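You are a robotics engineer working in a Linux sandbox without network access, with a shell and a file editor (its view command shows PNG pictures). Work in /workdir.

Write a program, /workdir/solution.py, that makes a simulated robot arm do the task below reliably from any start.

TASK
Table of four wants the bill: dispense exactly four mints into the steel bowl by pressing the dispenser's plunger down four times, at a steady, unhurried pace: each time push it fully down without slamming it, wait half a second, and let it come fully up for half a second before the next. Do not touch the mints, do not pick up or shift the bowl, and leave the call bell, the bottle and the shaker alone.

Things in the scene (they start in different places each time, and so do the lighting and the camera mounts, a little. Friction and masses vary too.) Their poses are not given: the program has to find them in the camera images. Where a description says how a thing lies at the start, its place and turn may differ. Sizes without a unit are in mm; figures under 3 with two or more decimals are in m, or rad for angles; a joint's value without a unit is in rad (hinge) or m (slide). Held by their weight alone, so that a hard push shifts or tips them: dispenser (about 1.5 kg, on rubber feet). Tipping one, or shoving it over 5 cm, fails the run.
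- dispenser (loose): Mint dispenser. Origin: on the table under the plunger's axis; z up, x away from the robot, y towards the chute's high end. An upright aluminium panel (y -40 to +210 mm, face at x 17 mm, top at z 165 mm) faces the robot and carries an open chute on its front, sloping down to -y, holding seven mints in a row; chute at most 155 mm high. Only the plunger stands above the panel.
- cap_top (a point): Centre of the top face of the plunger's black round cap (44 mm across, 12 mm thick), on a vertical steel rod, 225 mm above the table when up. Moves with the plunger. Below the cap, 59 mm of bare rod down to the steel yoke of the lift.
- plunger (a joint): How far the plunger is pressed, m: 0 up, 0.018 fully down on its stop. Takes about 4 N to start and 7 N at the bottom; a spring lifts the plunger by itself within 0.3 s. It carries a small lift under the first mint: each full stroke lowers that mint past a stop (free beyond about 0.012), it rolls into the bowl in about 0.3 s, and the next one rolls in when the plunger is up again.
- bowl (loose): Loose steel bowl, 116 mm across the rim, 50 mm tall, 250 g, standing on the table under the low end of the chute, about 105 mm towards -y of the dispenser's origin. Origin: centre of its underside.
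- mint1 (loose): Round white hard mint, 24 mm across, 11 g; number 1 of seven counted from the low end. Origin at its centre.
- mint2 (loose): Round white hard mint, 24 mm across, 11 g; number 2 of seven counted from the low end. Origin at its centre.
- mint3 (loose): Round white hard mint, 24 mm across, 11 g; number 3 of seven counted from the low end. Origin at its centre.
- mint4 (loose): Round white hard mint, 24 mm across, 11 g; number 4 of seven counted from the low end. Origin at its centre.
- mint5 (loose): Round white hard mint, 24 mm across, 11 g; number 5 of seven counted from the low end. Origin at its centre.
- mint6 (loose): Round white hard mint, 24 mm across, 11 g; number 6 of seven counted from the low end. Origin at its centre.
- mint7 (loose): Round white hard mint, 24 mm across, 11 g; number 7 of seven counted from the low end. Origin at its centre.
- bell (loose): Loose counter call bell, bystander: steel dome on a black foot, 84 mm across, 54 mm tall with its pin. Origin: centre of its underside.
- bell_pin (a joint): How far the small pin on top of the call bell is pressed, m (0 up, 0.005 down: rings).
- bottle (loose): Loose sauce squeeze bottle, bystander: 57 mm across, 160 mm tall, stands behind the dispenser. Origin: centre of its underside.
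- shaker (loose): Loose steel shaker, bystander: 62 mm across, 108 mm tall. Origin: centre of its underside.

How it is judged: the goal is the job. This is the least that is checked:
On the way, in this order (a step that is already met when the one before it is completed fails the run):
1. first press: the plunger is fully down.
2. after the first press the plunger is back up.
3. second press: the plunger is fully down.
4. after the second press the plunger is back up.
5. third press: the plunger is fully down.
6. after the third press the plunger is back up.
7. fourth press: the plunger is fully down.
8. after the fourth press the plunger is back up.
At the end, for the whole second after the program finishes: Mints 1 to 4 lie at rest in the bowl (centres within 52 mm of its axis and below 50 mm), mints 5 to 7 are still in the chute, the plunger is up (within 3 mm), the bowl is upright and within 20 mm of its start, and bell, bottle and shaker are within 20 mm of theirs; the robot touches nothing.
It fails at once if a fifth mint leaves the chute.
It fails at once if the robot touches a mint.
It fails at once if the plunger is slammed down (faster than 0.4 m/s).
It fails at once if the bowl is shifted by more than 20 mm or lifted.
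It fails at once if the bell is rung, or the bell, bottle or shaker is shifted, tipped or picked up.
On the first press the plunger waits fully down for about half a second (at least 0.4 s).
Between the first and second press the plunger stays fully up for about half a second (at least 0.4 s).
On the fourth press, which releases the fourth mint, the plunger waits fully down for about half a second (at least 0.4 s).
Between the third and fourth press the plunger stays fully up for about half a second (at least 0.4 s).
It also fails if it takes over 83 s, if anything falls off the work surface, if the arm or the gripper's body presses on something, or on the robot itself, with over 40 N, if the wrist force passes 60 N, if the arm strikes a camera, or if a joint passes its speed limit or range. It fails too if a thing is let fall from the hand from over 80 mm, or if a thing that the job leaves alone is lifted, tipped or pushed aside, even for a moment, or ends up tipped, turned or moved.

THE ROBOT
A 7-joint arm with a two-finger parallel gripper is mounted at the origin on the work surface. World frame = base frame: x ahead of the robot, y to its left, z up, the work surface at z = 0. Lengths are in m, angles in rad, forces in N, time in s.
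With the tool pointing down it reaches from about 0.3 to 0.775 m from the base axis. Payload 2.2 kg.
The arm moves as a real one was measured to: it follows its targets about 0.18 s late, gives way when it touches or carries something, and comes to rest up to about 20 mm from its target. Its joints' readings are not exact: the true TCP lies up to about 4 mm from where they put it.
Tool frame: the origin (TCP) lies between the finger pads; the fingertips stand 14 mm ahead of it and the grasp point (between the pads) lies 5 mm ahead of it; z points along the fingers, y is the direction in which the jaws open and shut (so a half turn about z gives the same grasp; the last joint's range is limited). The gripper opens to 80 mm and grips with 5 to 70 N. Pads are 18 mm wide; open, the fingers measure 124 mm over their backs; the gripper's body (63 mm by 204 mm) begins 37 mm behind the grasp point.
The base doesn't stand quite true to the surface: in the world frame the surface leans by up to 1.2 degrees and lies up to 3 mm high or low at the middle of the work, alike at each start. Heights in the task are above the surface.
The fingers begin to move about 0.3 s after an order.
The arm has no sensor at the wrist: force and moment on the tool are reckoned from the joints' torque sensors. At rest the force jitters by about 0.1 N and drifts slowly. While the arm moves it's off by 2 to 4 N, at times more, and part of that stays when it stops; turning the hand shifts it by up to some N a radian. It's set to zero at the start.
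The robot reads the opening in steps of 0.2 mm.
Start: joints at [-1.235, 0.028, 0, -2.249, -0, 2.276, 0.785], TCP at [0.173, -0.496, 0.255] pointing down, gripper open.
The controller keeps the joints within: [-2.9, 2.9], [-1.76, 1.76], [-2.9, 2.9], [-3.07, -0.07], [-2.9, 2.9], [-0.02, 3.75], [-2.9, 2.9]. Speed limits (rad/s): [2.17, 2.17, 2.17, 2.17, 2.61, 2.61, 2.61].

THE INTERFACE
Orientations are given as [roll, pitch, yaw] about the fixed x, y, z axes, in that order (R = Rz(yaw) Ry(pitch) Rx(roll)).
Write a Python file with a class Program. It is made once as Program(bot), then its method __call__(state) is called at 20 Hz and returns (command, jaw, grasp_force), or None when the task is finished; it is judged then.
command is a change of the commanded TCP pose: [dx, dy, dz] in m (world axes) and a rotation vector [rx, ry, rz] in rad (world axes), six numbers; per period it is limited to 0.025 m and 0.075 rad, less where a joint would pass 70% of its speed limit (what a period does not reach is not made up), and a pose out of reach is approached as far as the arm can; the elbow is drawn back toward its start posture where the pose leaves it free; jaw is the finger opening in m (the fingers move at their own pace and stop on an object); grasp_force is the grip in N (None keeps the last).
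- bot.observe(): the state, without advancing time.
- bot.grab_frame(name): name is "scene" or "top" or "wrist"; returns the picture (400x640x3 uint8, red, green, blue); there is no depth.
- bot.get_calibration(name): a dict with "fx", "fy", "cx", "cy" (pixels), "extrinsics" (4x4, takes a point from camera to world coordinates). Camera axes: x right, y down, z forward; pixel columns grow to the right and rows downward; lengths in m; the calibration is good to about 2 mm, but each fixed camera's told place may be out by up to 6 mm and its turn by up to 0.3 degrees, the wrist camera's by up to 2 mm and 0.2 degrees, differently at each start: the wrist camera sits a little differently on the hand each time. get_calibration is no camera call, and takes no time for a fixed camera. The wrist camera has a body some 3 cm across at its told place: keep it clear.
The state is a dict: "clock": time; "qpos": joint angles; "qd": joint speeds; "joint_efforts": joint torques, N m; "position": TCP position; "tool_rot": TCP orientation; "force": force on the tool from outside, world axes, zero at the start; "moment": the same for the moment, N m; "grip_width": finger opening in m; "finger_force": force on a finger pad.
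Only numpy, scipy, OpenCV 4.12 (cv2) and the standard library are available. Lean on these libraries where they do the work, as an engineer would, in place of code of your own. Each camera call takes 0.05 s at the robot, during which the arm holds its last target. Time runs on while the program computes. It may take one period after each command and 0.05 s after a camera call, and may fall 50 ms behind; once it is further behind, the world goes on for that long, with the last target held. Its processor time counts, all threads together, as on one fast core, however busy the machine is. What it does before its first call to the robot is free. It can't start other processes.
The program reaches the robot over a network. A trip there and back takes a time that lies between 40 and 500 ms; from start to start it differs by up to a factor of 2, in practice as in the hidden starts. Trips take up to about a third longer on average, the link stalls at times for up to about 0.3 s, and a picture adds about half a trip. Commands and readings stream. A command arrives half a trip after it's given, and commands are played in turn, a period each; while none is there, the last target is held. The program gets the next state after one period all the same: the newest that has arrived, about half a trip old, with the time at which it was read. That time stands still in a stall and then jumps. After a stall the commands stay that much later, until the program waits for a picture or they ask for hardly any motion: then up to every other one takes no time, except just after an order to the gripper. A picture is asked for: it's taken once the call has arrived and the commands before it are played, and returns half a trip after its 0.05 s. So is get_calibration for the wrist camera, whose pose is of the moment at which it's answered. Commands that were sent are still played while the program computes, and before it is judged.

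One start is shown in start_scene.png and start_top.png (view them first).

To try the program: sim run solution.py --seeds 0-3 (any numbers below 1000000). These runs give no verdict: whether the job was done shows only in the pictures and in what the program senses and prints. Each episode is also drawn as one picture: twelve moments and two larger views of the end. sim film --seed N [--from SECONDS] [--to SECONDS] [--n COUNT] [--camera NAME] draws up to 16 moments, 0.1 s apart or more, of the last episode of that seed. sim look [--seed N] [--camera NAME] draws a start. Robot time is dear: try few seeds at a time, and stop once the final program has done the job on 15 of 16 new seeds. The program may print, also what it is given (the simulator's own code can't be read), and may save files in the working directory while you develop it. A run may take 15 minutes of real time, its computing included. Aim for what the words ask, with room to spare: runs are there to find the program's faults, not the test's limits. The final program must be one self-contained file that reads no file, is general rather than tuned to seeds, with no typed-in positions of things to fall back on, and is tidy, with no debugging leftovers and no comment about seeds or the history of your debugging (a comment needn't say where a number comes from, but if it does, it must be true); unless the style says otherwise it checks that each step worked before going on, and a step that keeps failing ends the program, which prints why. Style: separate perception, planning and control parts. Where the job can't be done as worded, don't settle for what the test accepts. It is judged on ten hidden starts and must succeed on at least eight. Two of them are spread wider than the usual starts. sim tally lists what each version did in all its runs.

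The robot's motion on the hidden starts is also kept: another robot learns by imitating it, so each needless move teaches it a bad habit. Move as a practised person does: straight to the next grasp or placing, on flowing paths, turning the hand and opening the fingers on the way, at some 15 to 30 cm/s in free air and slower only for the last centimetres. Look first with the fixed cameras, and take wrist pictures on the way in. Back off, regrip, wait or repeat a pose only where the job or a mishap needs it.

View /workdir/start_scene.png

View /workdir/start_top.png

```bash
cd /workdir; ls -la; sim --help; sim run --help; sim look --help; sim film --help; nproc; python3 -c "import cv2,scipy,numpy;print(cv2.__version__,scipy.__version__,numpy.__version__)"
```

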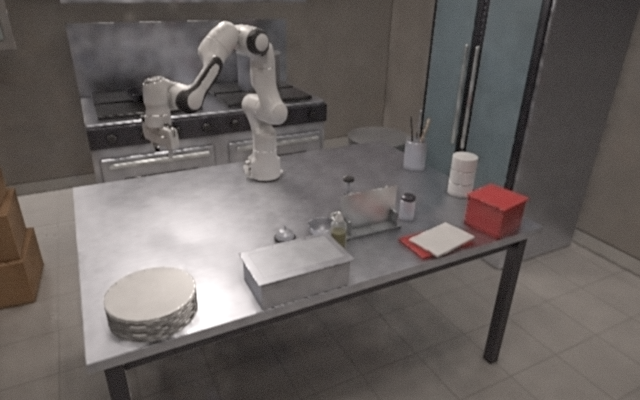

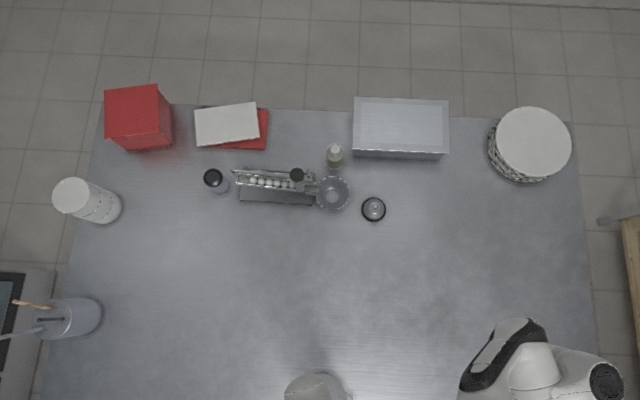

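```text
total 620
drwxr-xr-x  3 agent agent   4096 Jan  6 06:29 .
drwxr-xr-x 23 root  root    4096 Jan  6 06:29 ..
drwxr-xr-x  2 agent agent   4096 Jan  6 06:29 pics
-rw-r--r--  1 agent agent 327399 Jan  1  1970 start_scene.png
-rw-r--r--  1 agent agent 290820 Jan  1  1970 start_top.png
usage: sim [-h] {run,look,film,tally} ...

positional arguments:
  {run,look,film,tally}

options:
  -h, --help            show this help message and exit
usage: sim run [-h] [--seeds SEEDS] [--film] program

positional arguments:
  program

options:
  -h, --help     show this help message and exit
  --seeds SEEDS
  --film
usage: sim look [-h] [--seed SEED] [--camera CAMERA]

options:
  -h, --help       show this help message and exit
  --seed SEED
  --camera CAMERA
usage: sim film [-h] [--seed SEED] [--from START] [--to STOP] [--n N]
                [--camera CAMERA]

options:
  -h, --help       show this help message and exit
  --seed SEED
  --from START
  --to STOP
  --n N
  --camera CAMERA
4
4.12.0 1.16.1 2.3.5
```

```bash
cd /workdir; for s in 0 1 2 3 4 5; do for c in top scene; do sim look --seed $s --camera $c; done; done; sim look --seed 0 --camera wrist; ls -la pics; sim tally
```

```text
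picture: /workdir/pics/look_1.png
picture: /workdir/pics/look_2.png
picture: /workdir/pics/look_3.png
picture: /workdir/pics/look_4.png
picture: /workdir/pics/look_5.png
picture: /workdir/pics/look_6.png
picture: /workdir/pics/look_7.png
picture: /workdir/pics/look_8.png
picture: /workdir/pics/look_9.png
picture: /workdir/pics/look_10.png
picture: /workdir/pics/look_11.png
picture: /workdir/pics/look_12.png
picture: /workdir/pics/look_13.png
total 4028
drwxr-xr-x 2 agent agent   4096 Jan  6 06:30 .
drwxr-xr-x 3 agent agent   4096 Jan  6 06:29 ..
-rw-r--r-- 1 agent agent 287616 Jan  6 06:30 look_1.png
-rw-r--r-- 1 agent agent 328869 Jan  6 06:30 look_10.png
-rw-r--r-- 1 agent agent 306090 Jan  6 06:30 look_11.png
-rw-r--r-- 1 agent agent 338118 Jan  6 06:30 look_12.png
-rw-r--r-- 1 agent agent 349718 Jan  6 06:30 look_13.png
-rw-r--r-- 1 agent agent 321479 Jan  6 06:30 look_2.png
-rw-r--r-- 1 agent agent 297712 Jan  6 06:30 look_3.png
-rw-r--r-- 1 agent agent 326468 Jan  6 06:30 look_4.png
-rw-r--r-- 1 agent agent 296338 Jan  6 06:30 look_5.png
-rw-r--r-- 1 agent agent 335316 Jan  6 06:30 look_6.png
-rw-r--r-- 1 agent agent 288001 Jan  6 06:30 look_7.png
-rw-r--r-- 1 agent agent 324187 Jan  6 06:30 look_8.png
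-rw-r--r-- 1 agent agent 289818 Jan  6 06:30 look_9.png
no runs yet
```

```bash
cd /workdir; python3 -c "
import cv2,numpy as np
t=[cv2.imread(f'pics/look_{i}.png') for i in range(1,13,2)]
s=[cv2.imread(f'pics/look_{i}.png') for i in range(2,13,2)]
print(t[0].shape)
def grid(l): return np.vstack([np.hstack(l[i:i+2]) for i in range(0,6,2)])
cv2.imwrite('g_top.png',grid([cv2.resize(a[110:280,170:450],None,fx=3,fy=3,interpolation=cv2.INTER_CUBIC) for a in t]))
cv2.imwrite('g_scene.png',grid([cv2.resize(a[130:300,220:500],None,fx=3,fy=3,interpolation=cv2.INTER_CUBIC) for a in s]))
"
```

View /workdir/g_top.png

View /workdir/g_scene.png

View /workdir/pics/look_13.png

```text
(400, 640, 3)
```

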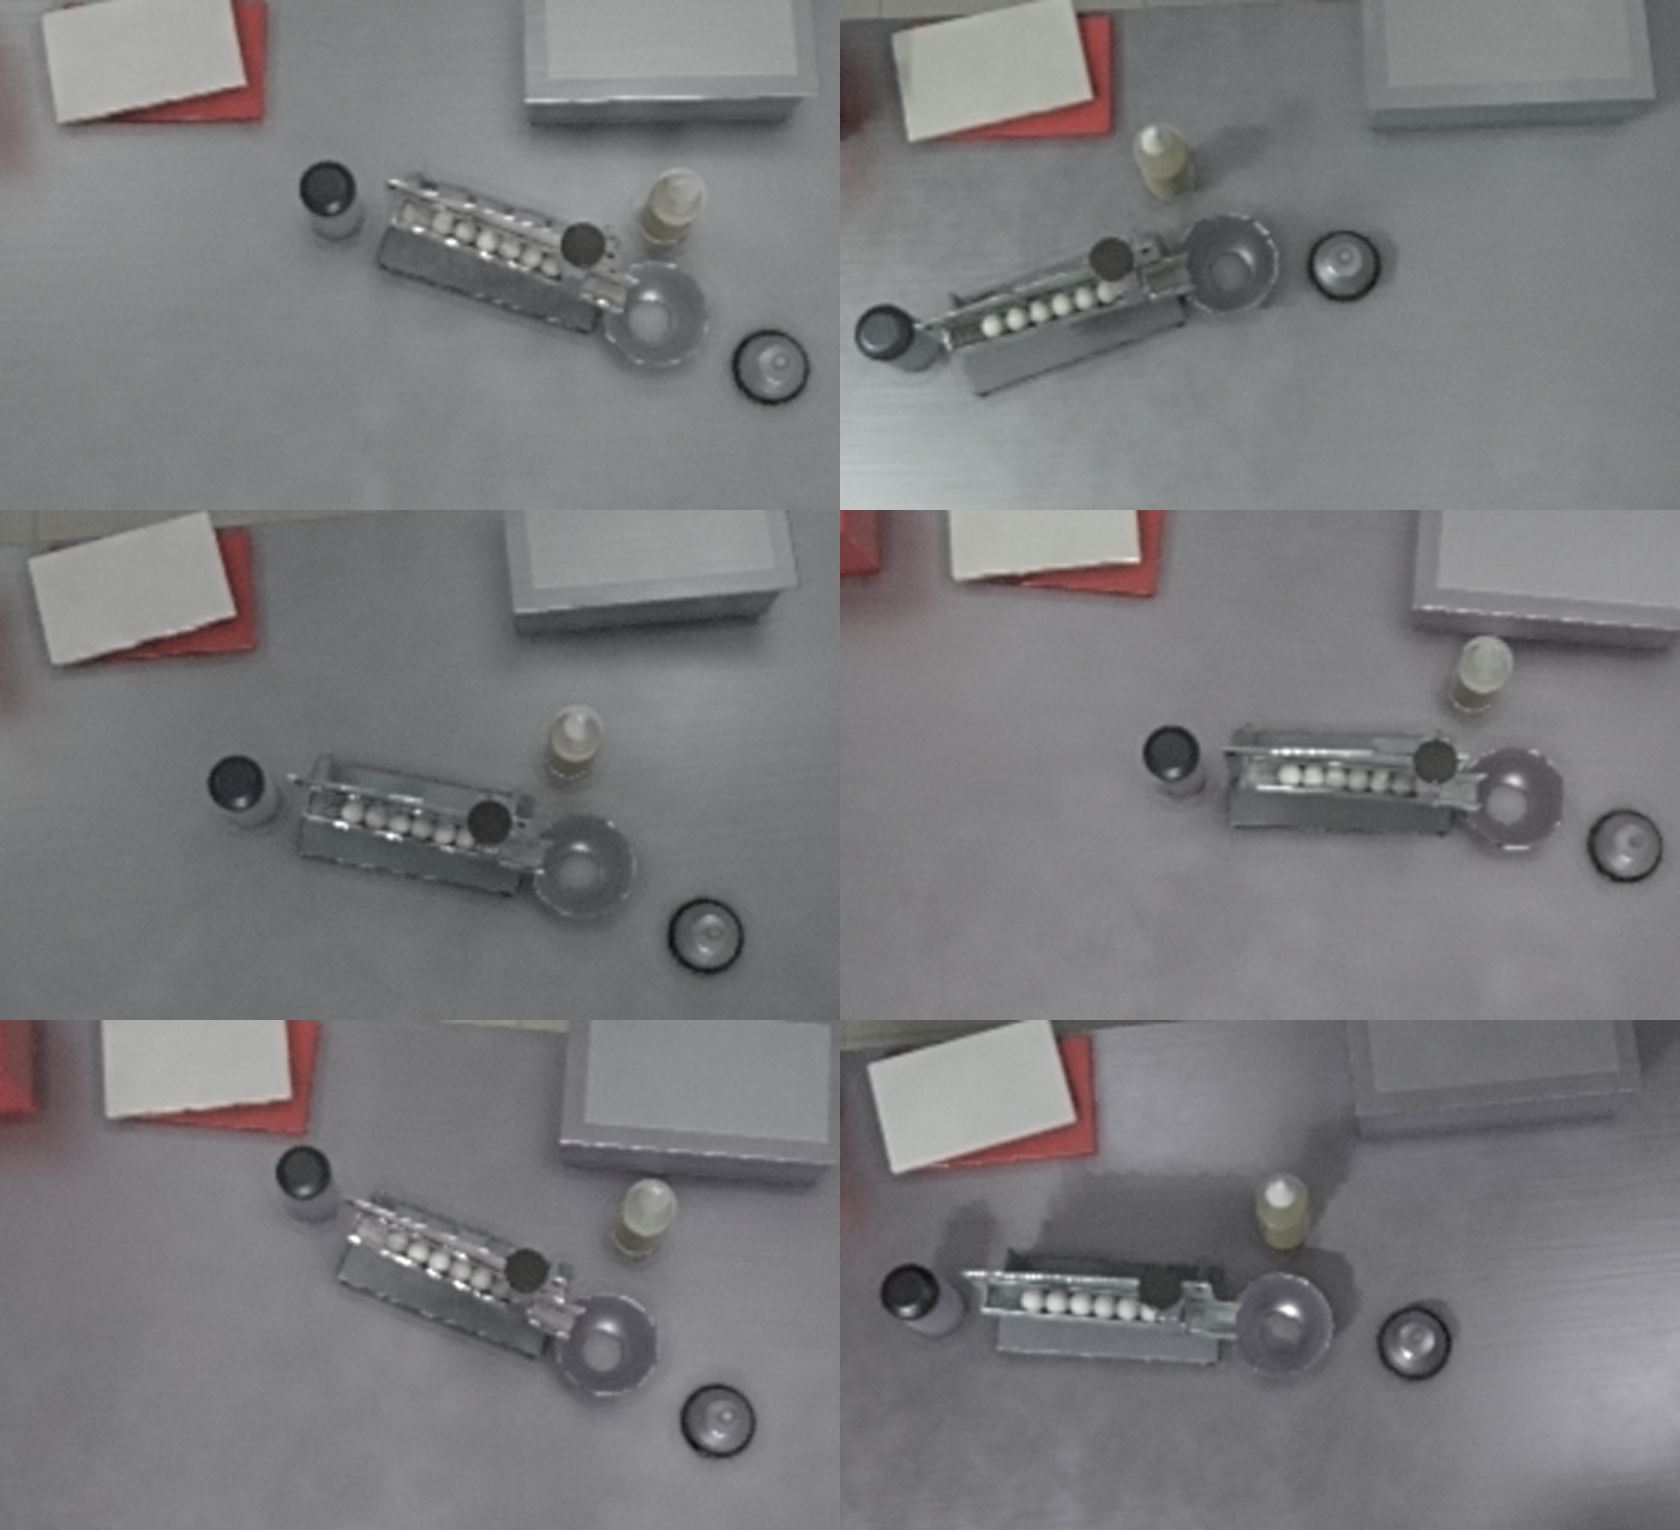

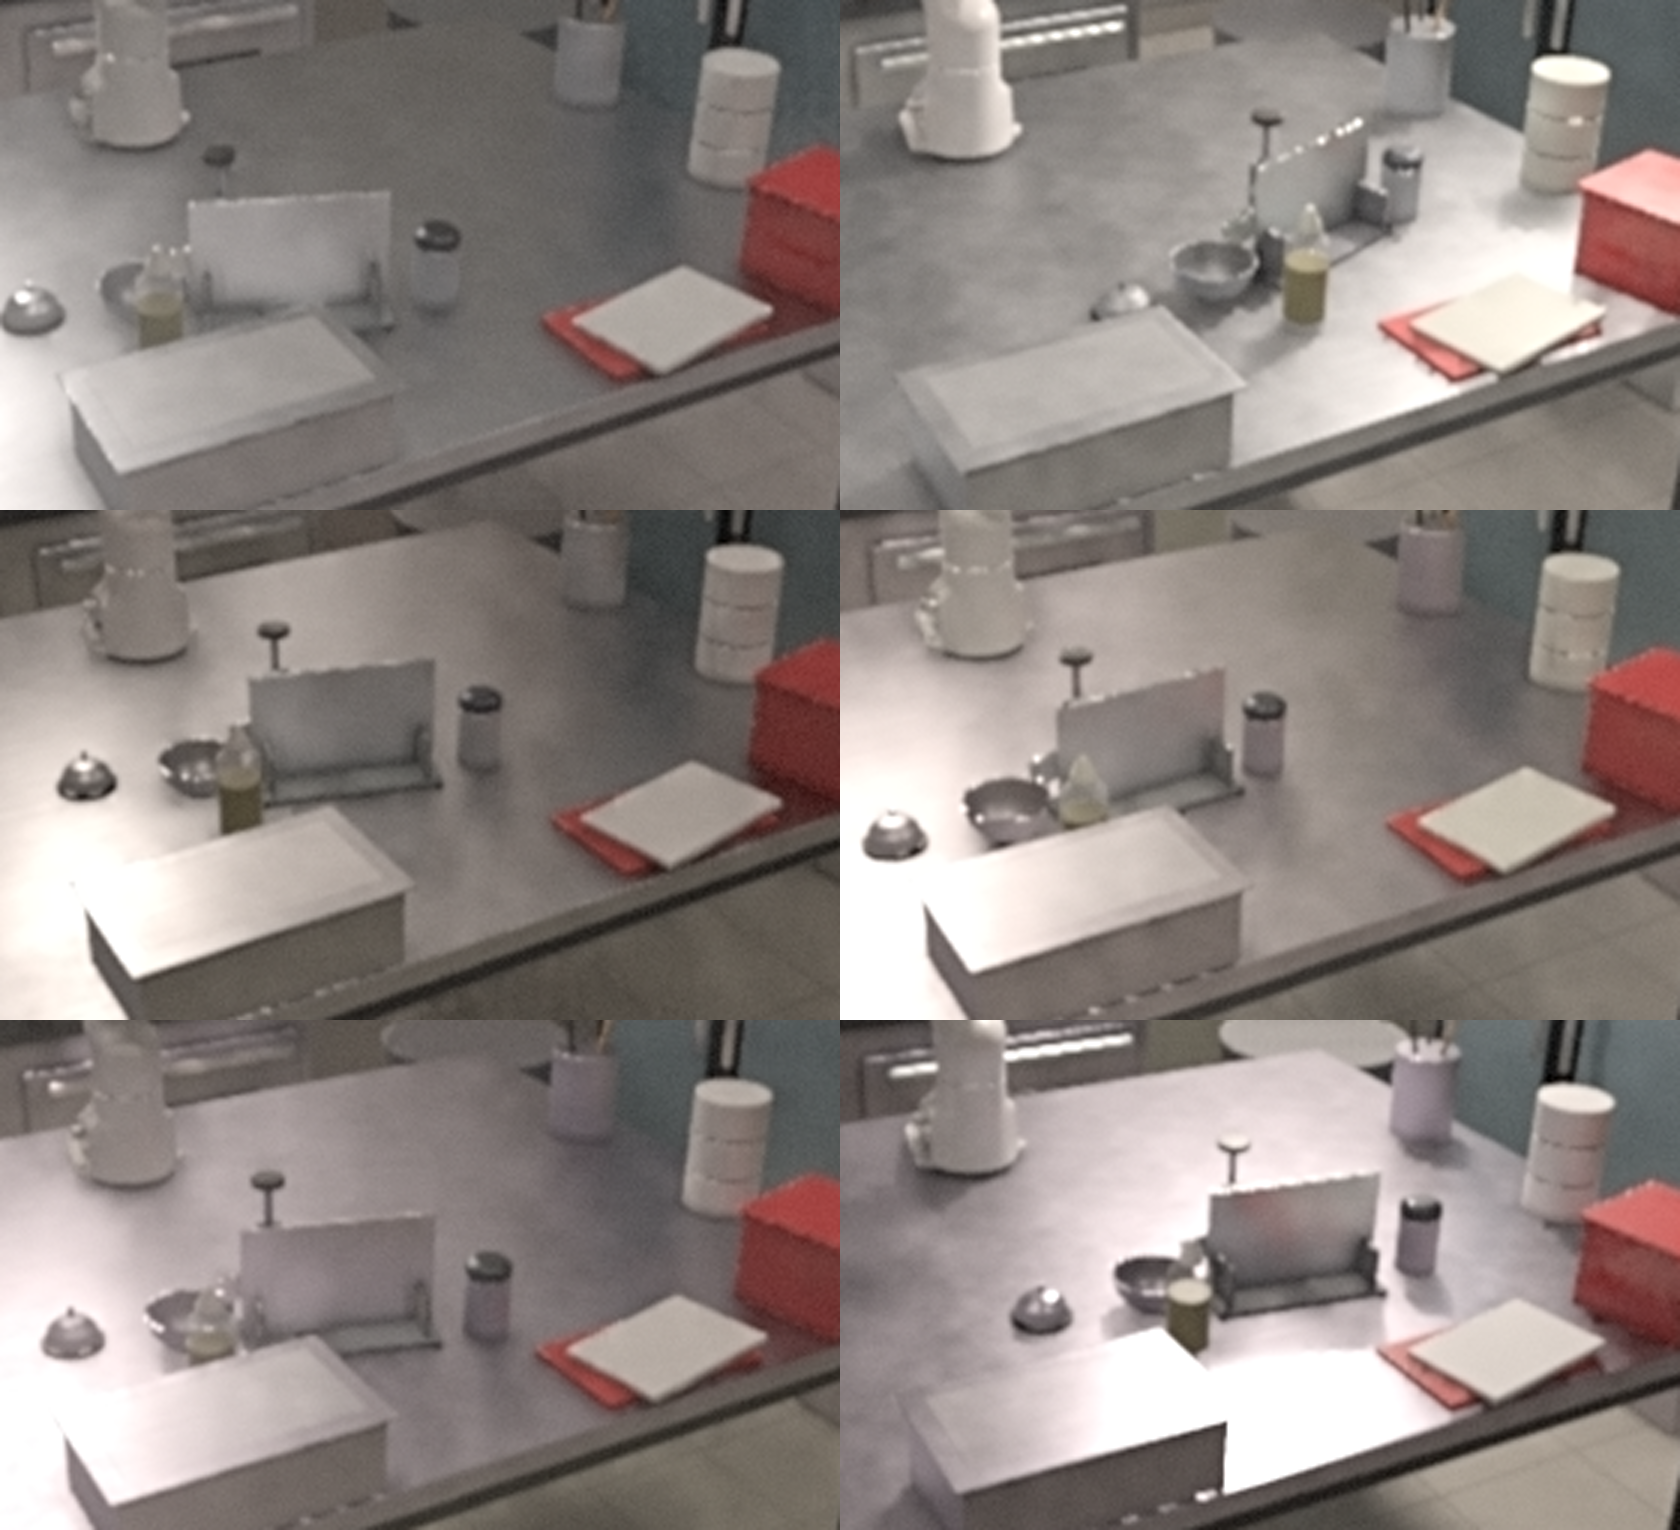

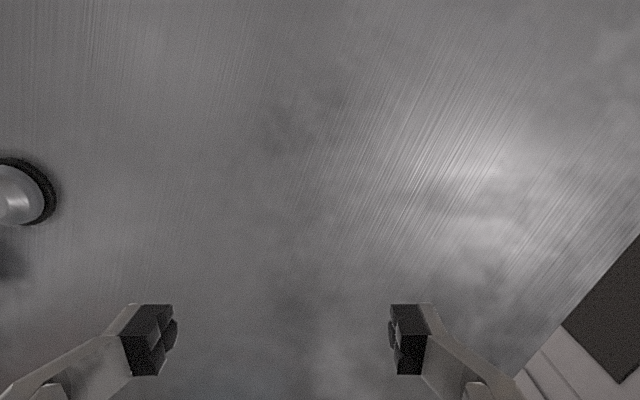

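```bash
cd /workdir; mkdir -p dev data; cat > dev/probe.py <<'E'
import numpy as np, pickle, time
class Program:
    def __init__(s,bot):
        s.bot=bot
        np.set_printoptions(precision=4,suppress=True)
        d={}
        print(bot.observe())
        for n in ['top','scene','wrist']:
            d[n]=(bot.grab_frame(n),bot.get_calibration(n)); print(n,d[n][1],bot.observe()['clock'])
        d['state']=bot.observe()
        pickle.dump(d,open('data/probe_%d.pkl'%(time.time()*1000%1e9),'wb'))
    def __call__(s,st):
        print(st); return None
E
sim run dev/probe.py --seeds 0-1; ls data pics
```

```text
seed 0: ran (3.95 s)
  peaks (forces smoothed over 0.04 s; joint_speed as a share of its limit): {'wrist_N': 0.07, 'joint_speed': 0.0}
  printed:
    {'clock': 0.0, 'qpos': array([-1.2351,  0.0276,  0.0001, -2.2526, -0.    ,  2.2766,  0.7854]), 'qd': array([-0.0024, -0.0013, -0.0025,  0.0002,  0.0013,  0.0036,  0.    ]), 'joint_efforts': array([ -0.5747, -29.292 ,  -0.5304,  21.5412,   0.4846,   2.4474,
             0.0299]), 'position': array([ 0.1725, -0.4943,  0.2531]), 'tool_rot': array([-3.1416,  0.0036, -1.235 ]), 'force': array([0., 0., 0.]), 'moment': array([-0.0024, -0.0016, -0.0037]), 'finger_force': 0.0, 'grip_width': 0.08058499999999999}
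    top {'fx': 380.31678890761947, 'fy': 380.31678890761947, 'cx': 326.2955894330719, 'cy': 197.63062005071234, 'extrinsics': array([[-0.0238, -0.9696,  0.2434,  0.2991],
           [-0.9996,  0.0268,  0.009 , -0.008 ],
           [-0.0152, -0.2431, -0.9699,  1.2545],
           [ 0.    ,  0.    ,  0.    ,  1.    ]])} 0.5
    scene {'fx': 464.00594181428636, 'fy': 464.00594181428636, 'cx': 321.65296805628566, 'cy': 194.89028138799696, 'extrinsics': array([[ 0.4615,  0.4054, -0.7891,  1.9681],
           [ 0.8869, -0.1879,  0.4221, -0.73  ],
           [ 0.0229, -0.8946, -0.4462,  0.9387],
           [ 0.    ,  0.    ,  0.    ,  1.    ]])} 1.2583
    wrist {'fx': 309.1495716537771, 'fy': 309.1495716537771, 'cx': 321.27593307257507, 'cy': 201.6725381280222, 'extrinsics': array([[-0.9444, -0.3041, -0.125 ,  0.1838],
           [-0.3288,  0.873 ,  0.3603, -0.5781],
           [-0.0004,  0.3814, -0.9244,  0.3315],
           [ 0.    ,  0.    ,  0.    ,  1.    ]])} 2.4417
    {'clock': 2.4417, 'qpos': array([-1.2351,  0.0276,  0.0001, -2.2526,  0.    ,  2.2766,  0.7854]), 'qd': array([ 0.0004, -0.0006, -0.002 , -0.0012, -0.0014, -0.0022, -0.0001]), 'joint_efforts': array([ -0.6247, -29.3128,  -0.5822,  21.5195,   0.4663,   2.4226,
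             0.0228]), 'position': array([ 0.1725, -0.4943,  0.2531]), 'tool_rot': array([-3.1416,  0.0036, -1.235 ]), 'force': array([ 0.1562, -0.0659, -0.0655]), 'moment': array([-0.0081, -0.0244, -0.0166]), 'finger_force': 0.0, 'grip_width': 0.08058499999999999}
seed 1: ran (3.13 s)
  peaks (forces smoothed over 0.04 s; joint_speed as a share of its limit): {'wrist_N': 0.07, 'joint_speed': 0.0}
  printed:
    {'clock': 0.0, 'qpos': array([-1.2351,  0.0276,  0.0001, -2.2526,  0.    ,  2.2766,  0.7854]), 'qd': array([-0.002 , -0.0004,  0.002 ,  0.0023,  0.0016,  0.0018,  0.0007]), 'joint_efforts': array([ -0.5741, -29.2879,  -0.5284,  21.5461,   0.4883,   2.449 ,
             0.0299]), 'position': array([ 0.1725, -0.4943,  0.2531]), 'tool_rot': array([-3.1416,  0.0036, -1.235 ]), 'force': array([0., 0., 0.]), 'moment': array([ 0.0036, -0.0083,  0.0024]), 'finger_force': 0.0, 'grip_width': 0.08058499999999999}
    top {'fx': 380.31678890761947, 'fy': 380.31678890761947, 'cx': 326.2955894330719, 'cy': 197.63062005071234, 'extrinsics': array([[-0.038 , -0.9673,  0.2509,  0.2813],
           [-0.999 ,  0.0426,  0.0129,  0.0023],
           [-0.0231, -0.2501, -0.9679,  1.2754],
           [ 0.    ,  0.    ,  0.    ,  1.    ]])} 0.3417
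    scene {'fx': 464.00594181428636, 'fy': 464.00594181428636, 'cx': 321.65296805628566, 'cy': 194.89028138799696, 'extrinsics': array([[ 0.4722,  0.3909, -0.7901,  1.9715],
           [ 0.8811, -0.1813,  0.4369, -0.7509],
           [ 0.0276, -0.9024, -0.43  ,  0.9001],
           [ 0.    ,  0.    ,  0.    ,  1.    ]])} 0.7417
    wrist {'fx': 309.1495716537771, 'fy': 309.1495716537771, 'cx': 321.27593307257507, 'cy': 201.6725381280222, 'extrinsics': array([[-0.9444, -0.3041, -0.125 ,  0.1838],
           [-0.3288,  0.873 ,  0.3603, -0.5781],
           [-0.0004,  0.3814, -0.9244,  0.3315],
           [ 0.    ,  0.    ,  0.    ,  1.    ]])} 1.65
    {'clock': 1.65, 'qpos': array([-1.2351,  0.0276,  0.0001, -2.2526, -0.    ,  2.2766,  0.7854]), 'qd': array([-0.0015, -0.0017, -0.0007,  0.0003, -0.0016,  0.0003, -0.0014]), 'joint_efforts': array([ -0.5552, -29.254 ,  -0.511 ,  21.5488,   0.4885,   2.4519,
             0.0273]), 'position': array([ 0.1725, -0.4943,  0.2531]), 'tool_rot': array([-3.1416,  0.0036, -1.235 ]), 'force': array([-0.0268,  0.1298,  0.0791]), 'moment': array([-0.0025, -0.0068, -0.0034]), 'finger_force': 0.0, 'grip_width': 0.08058499999999999}
2 run
data:
probe_217035896.pkl
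probe_217036432.pkl

pics:
look_1.png
look_10.png
look_11.png
look_12.png
look_13.png
look_2.png
look_3.png
look_4.png
look_5.png
look_6.png
look_7.png
look_8.png
look_9.png
```

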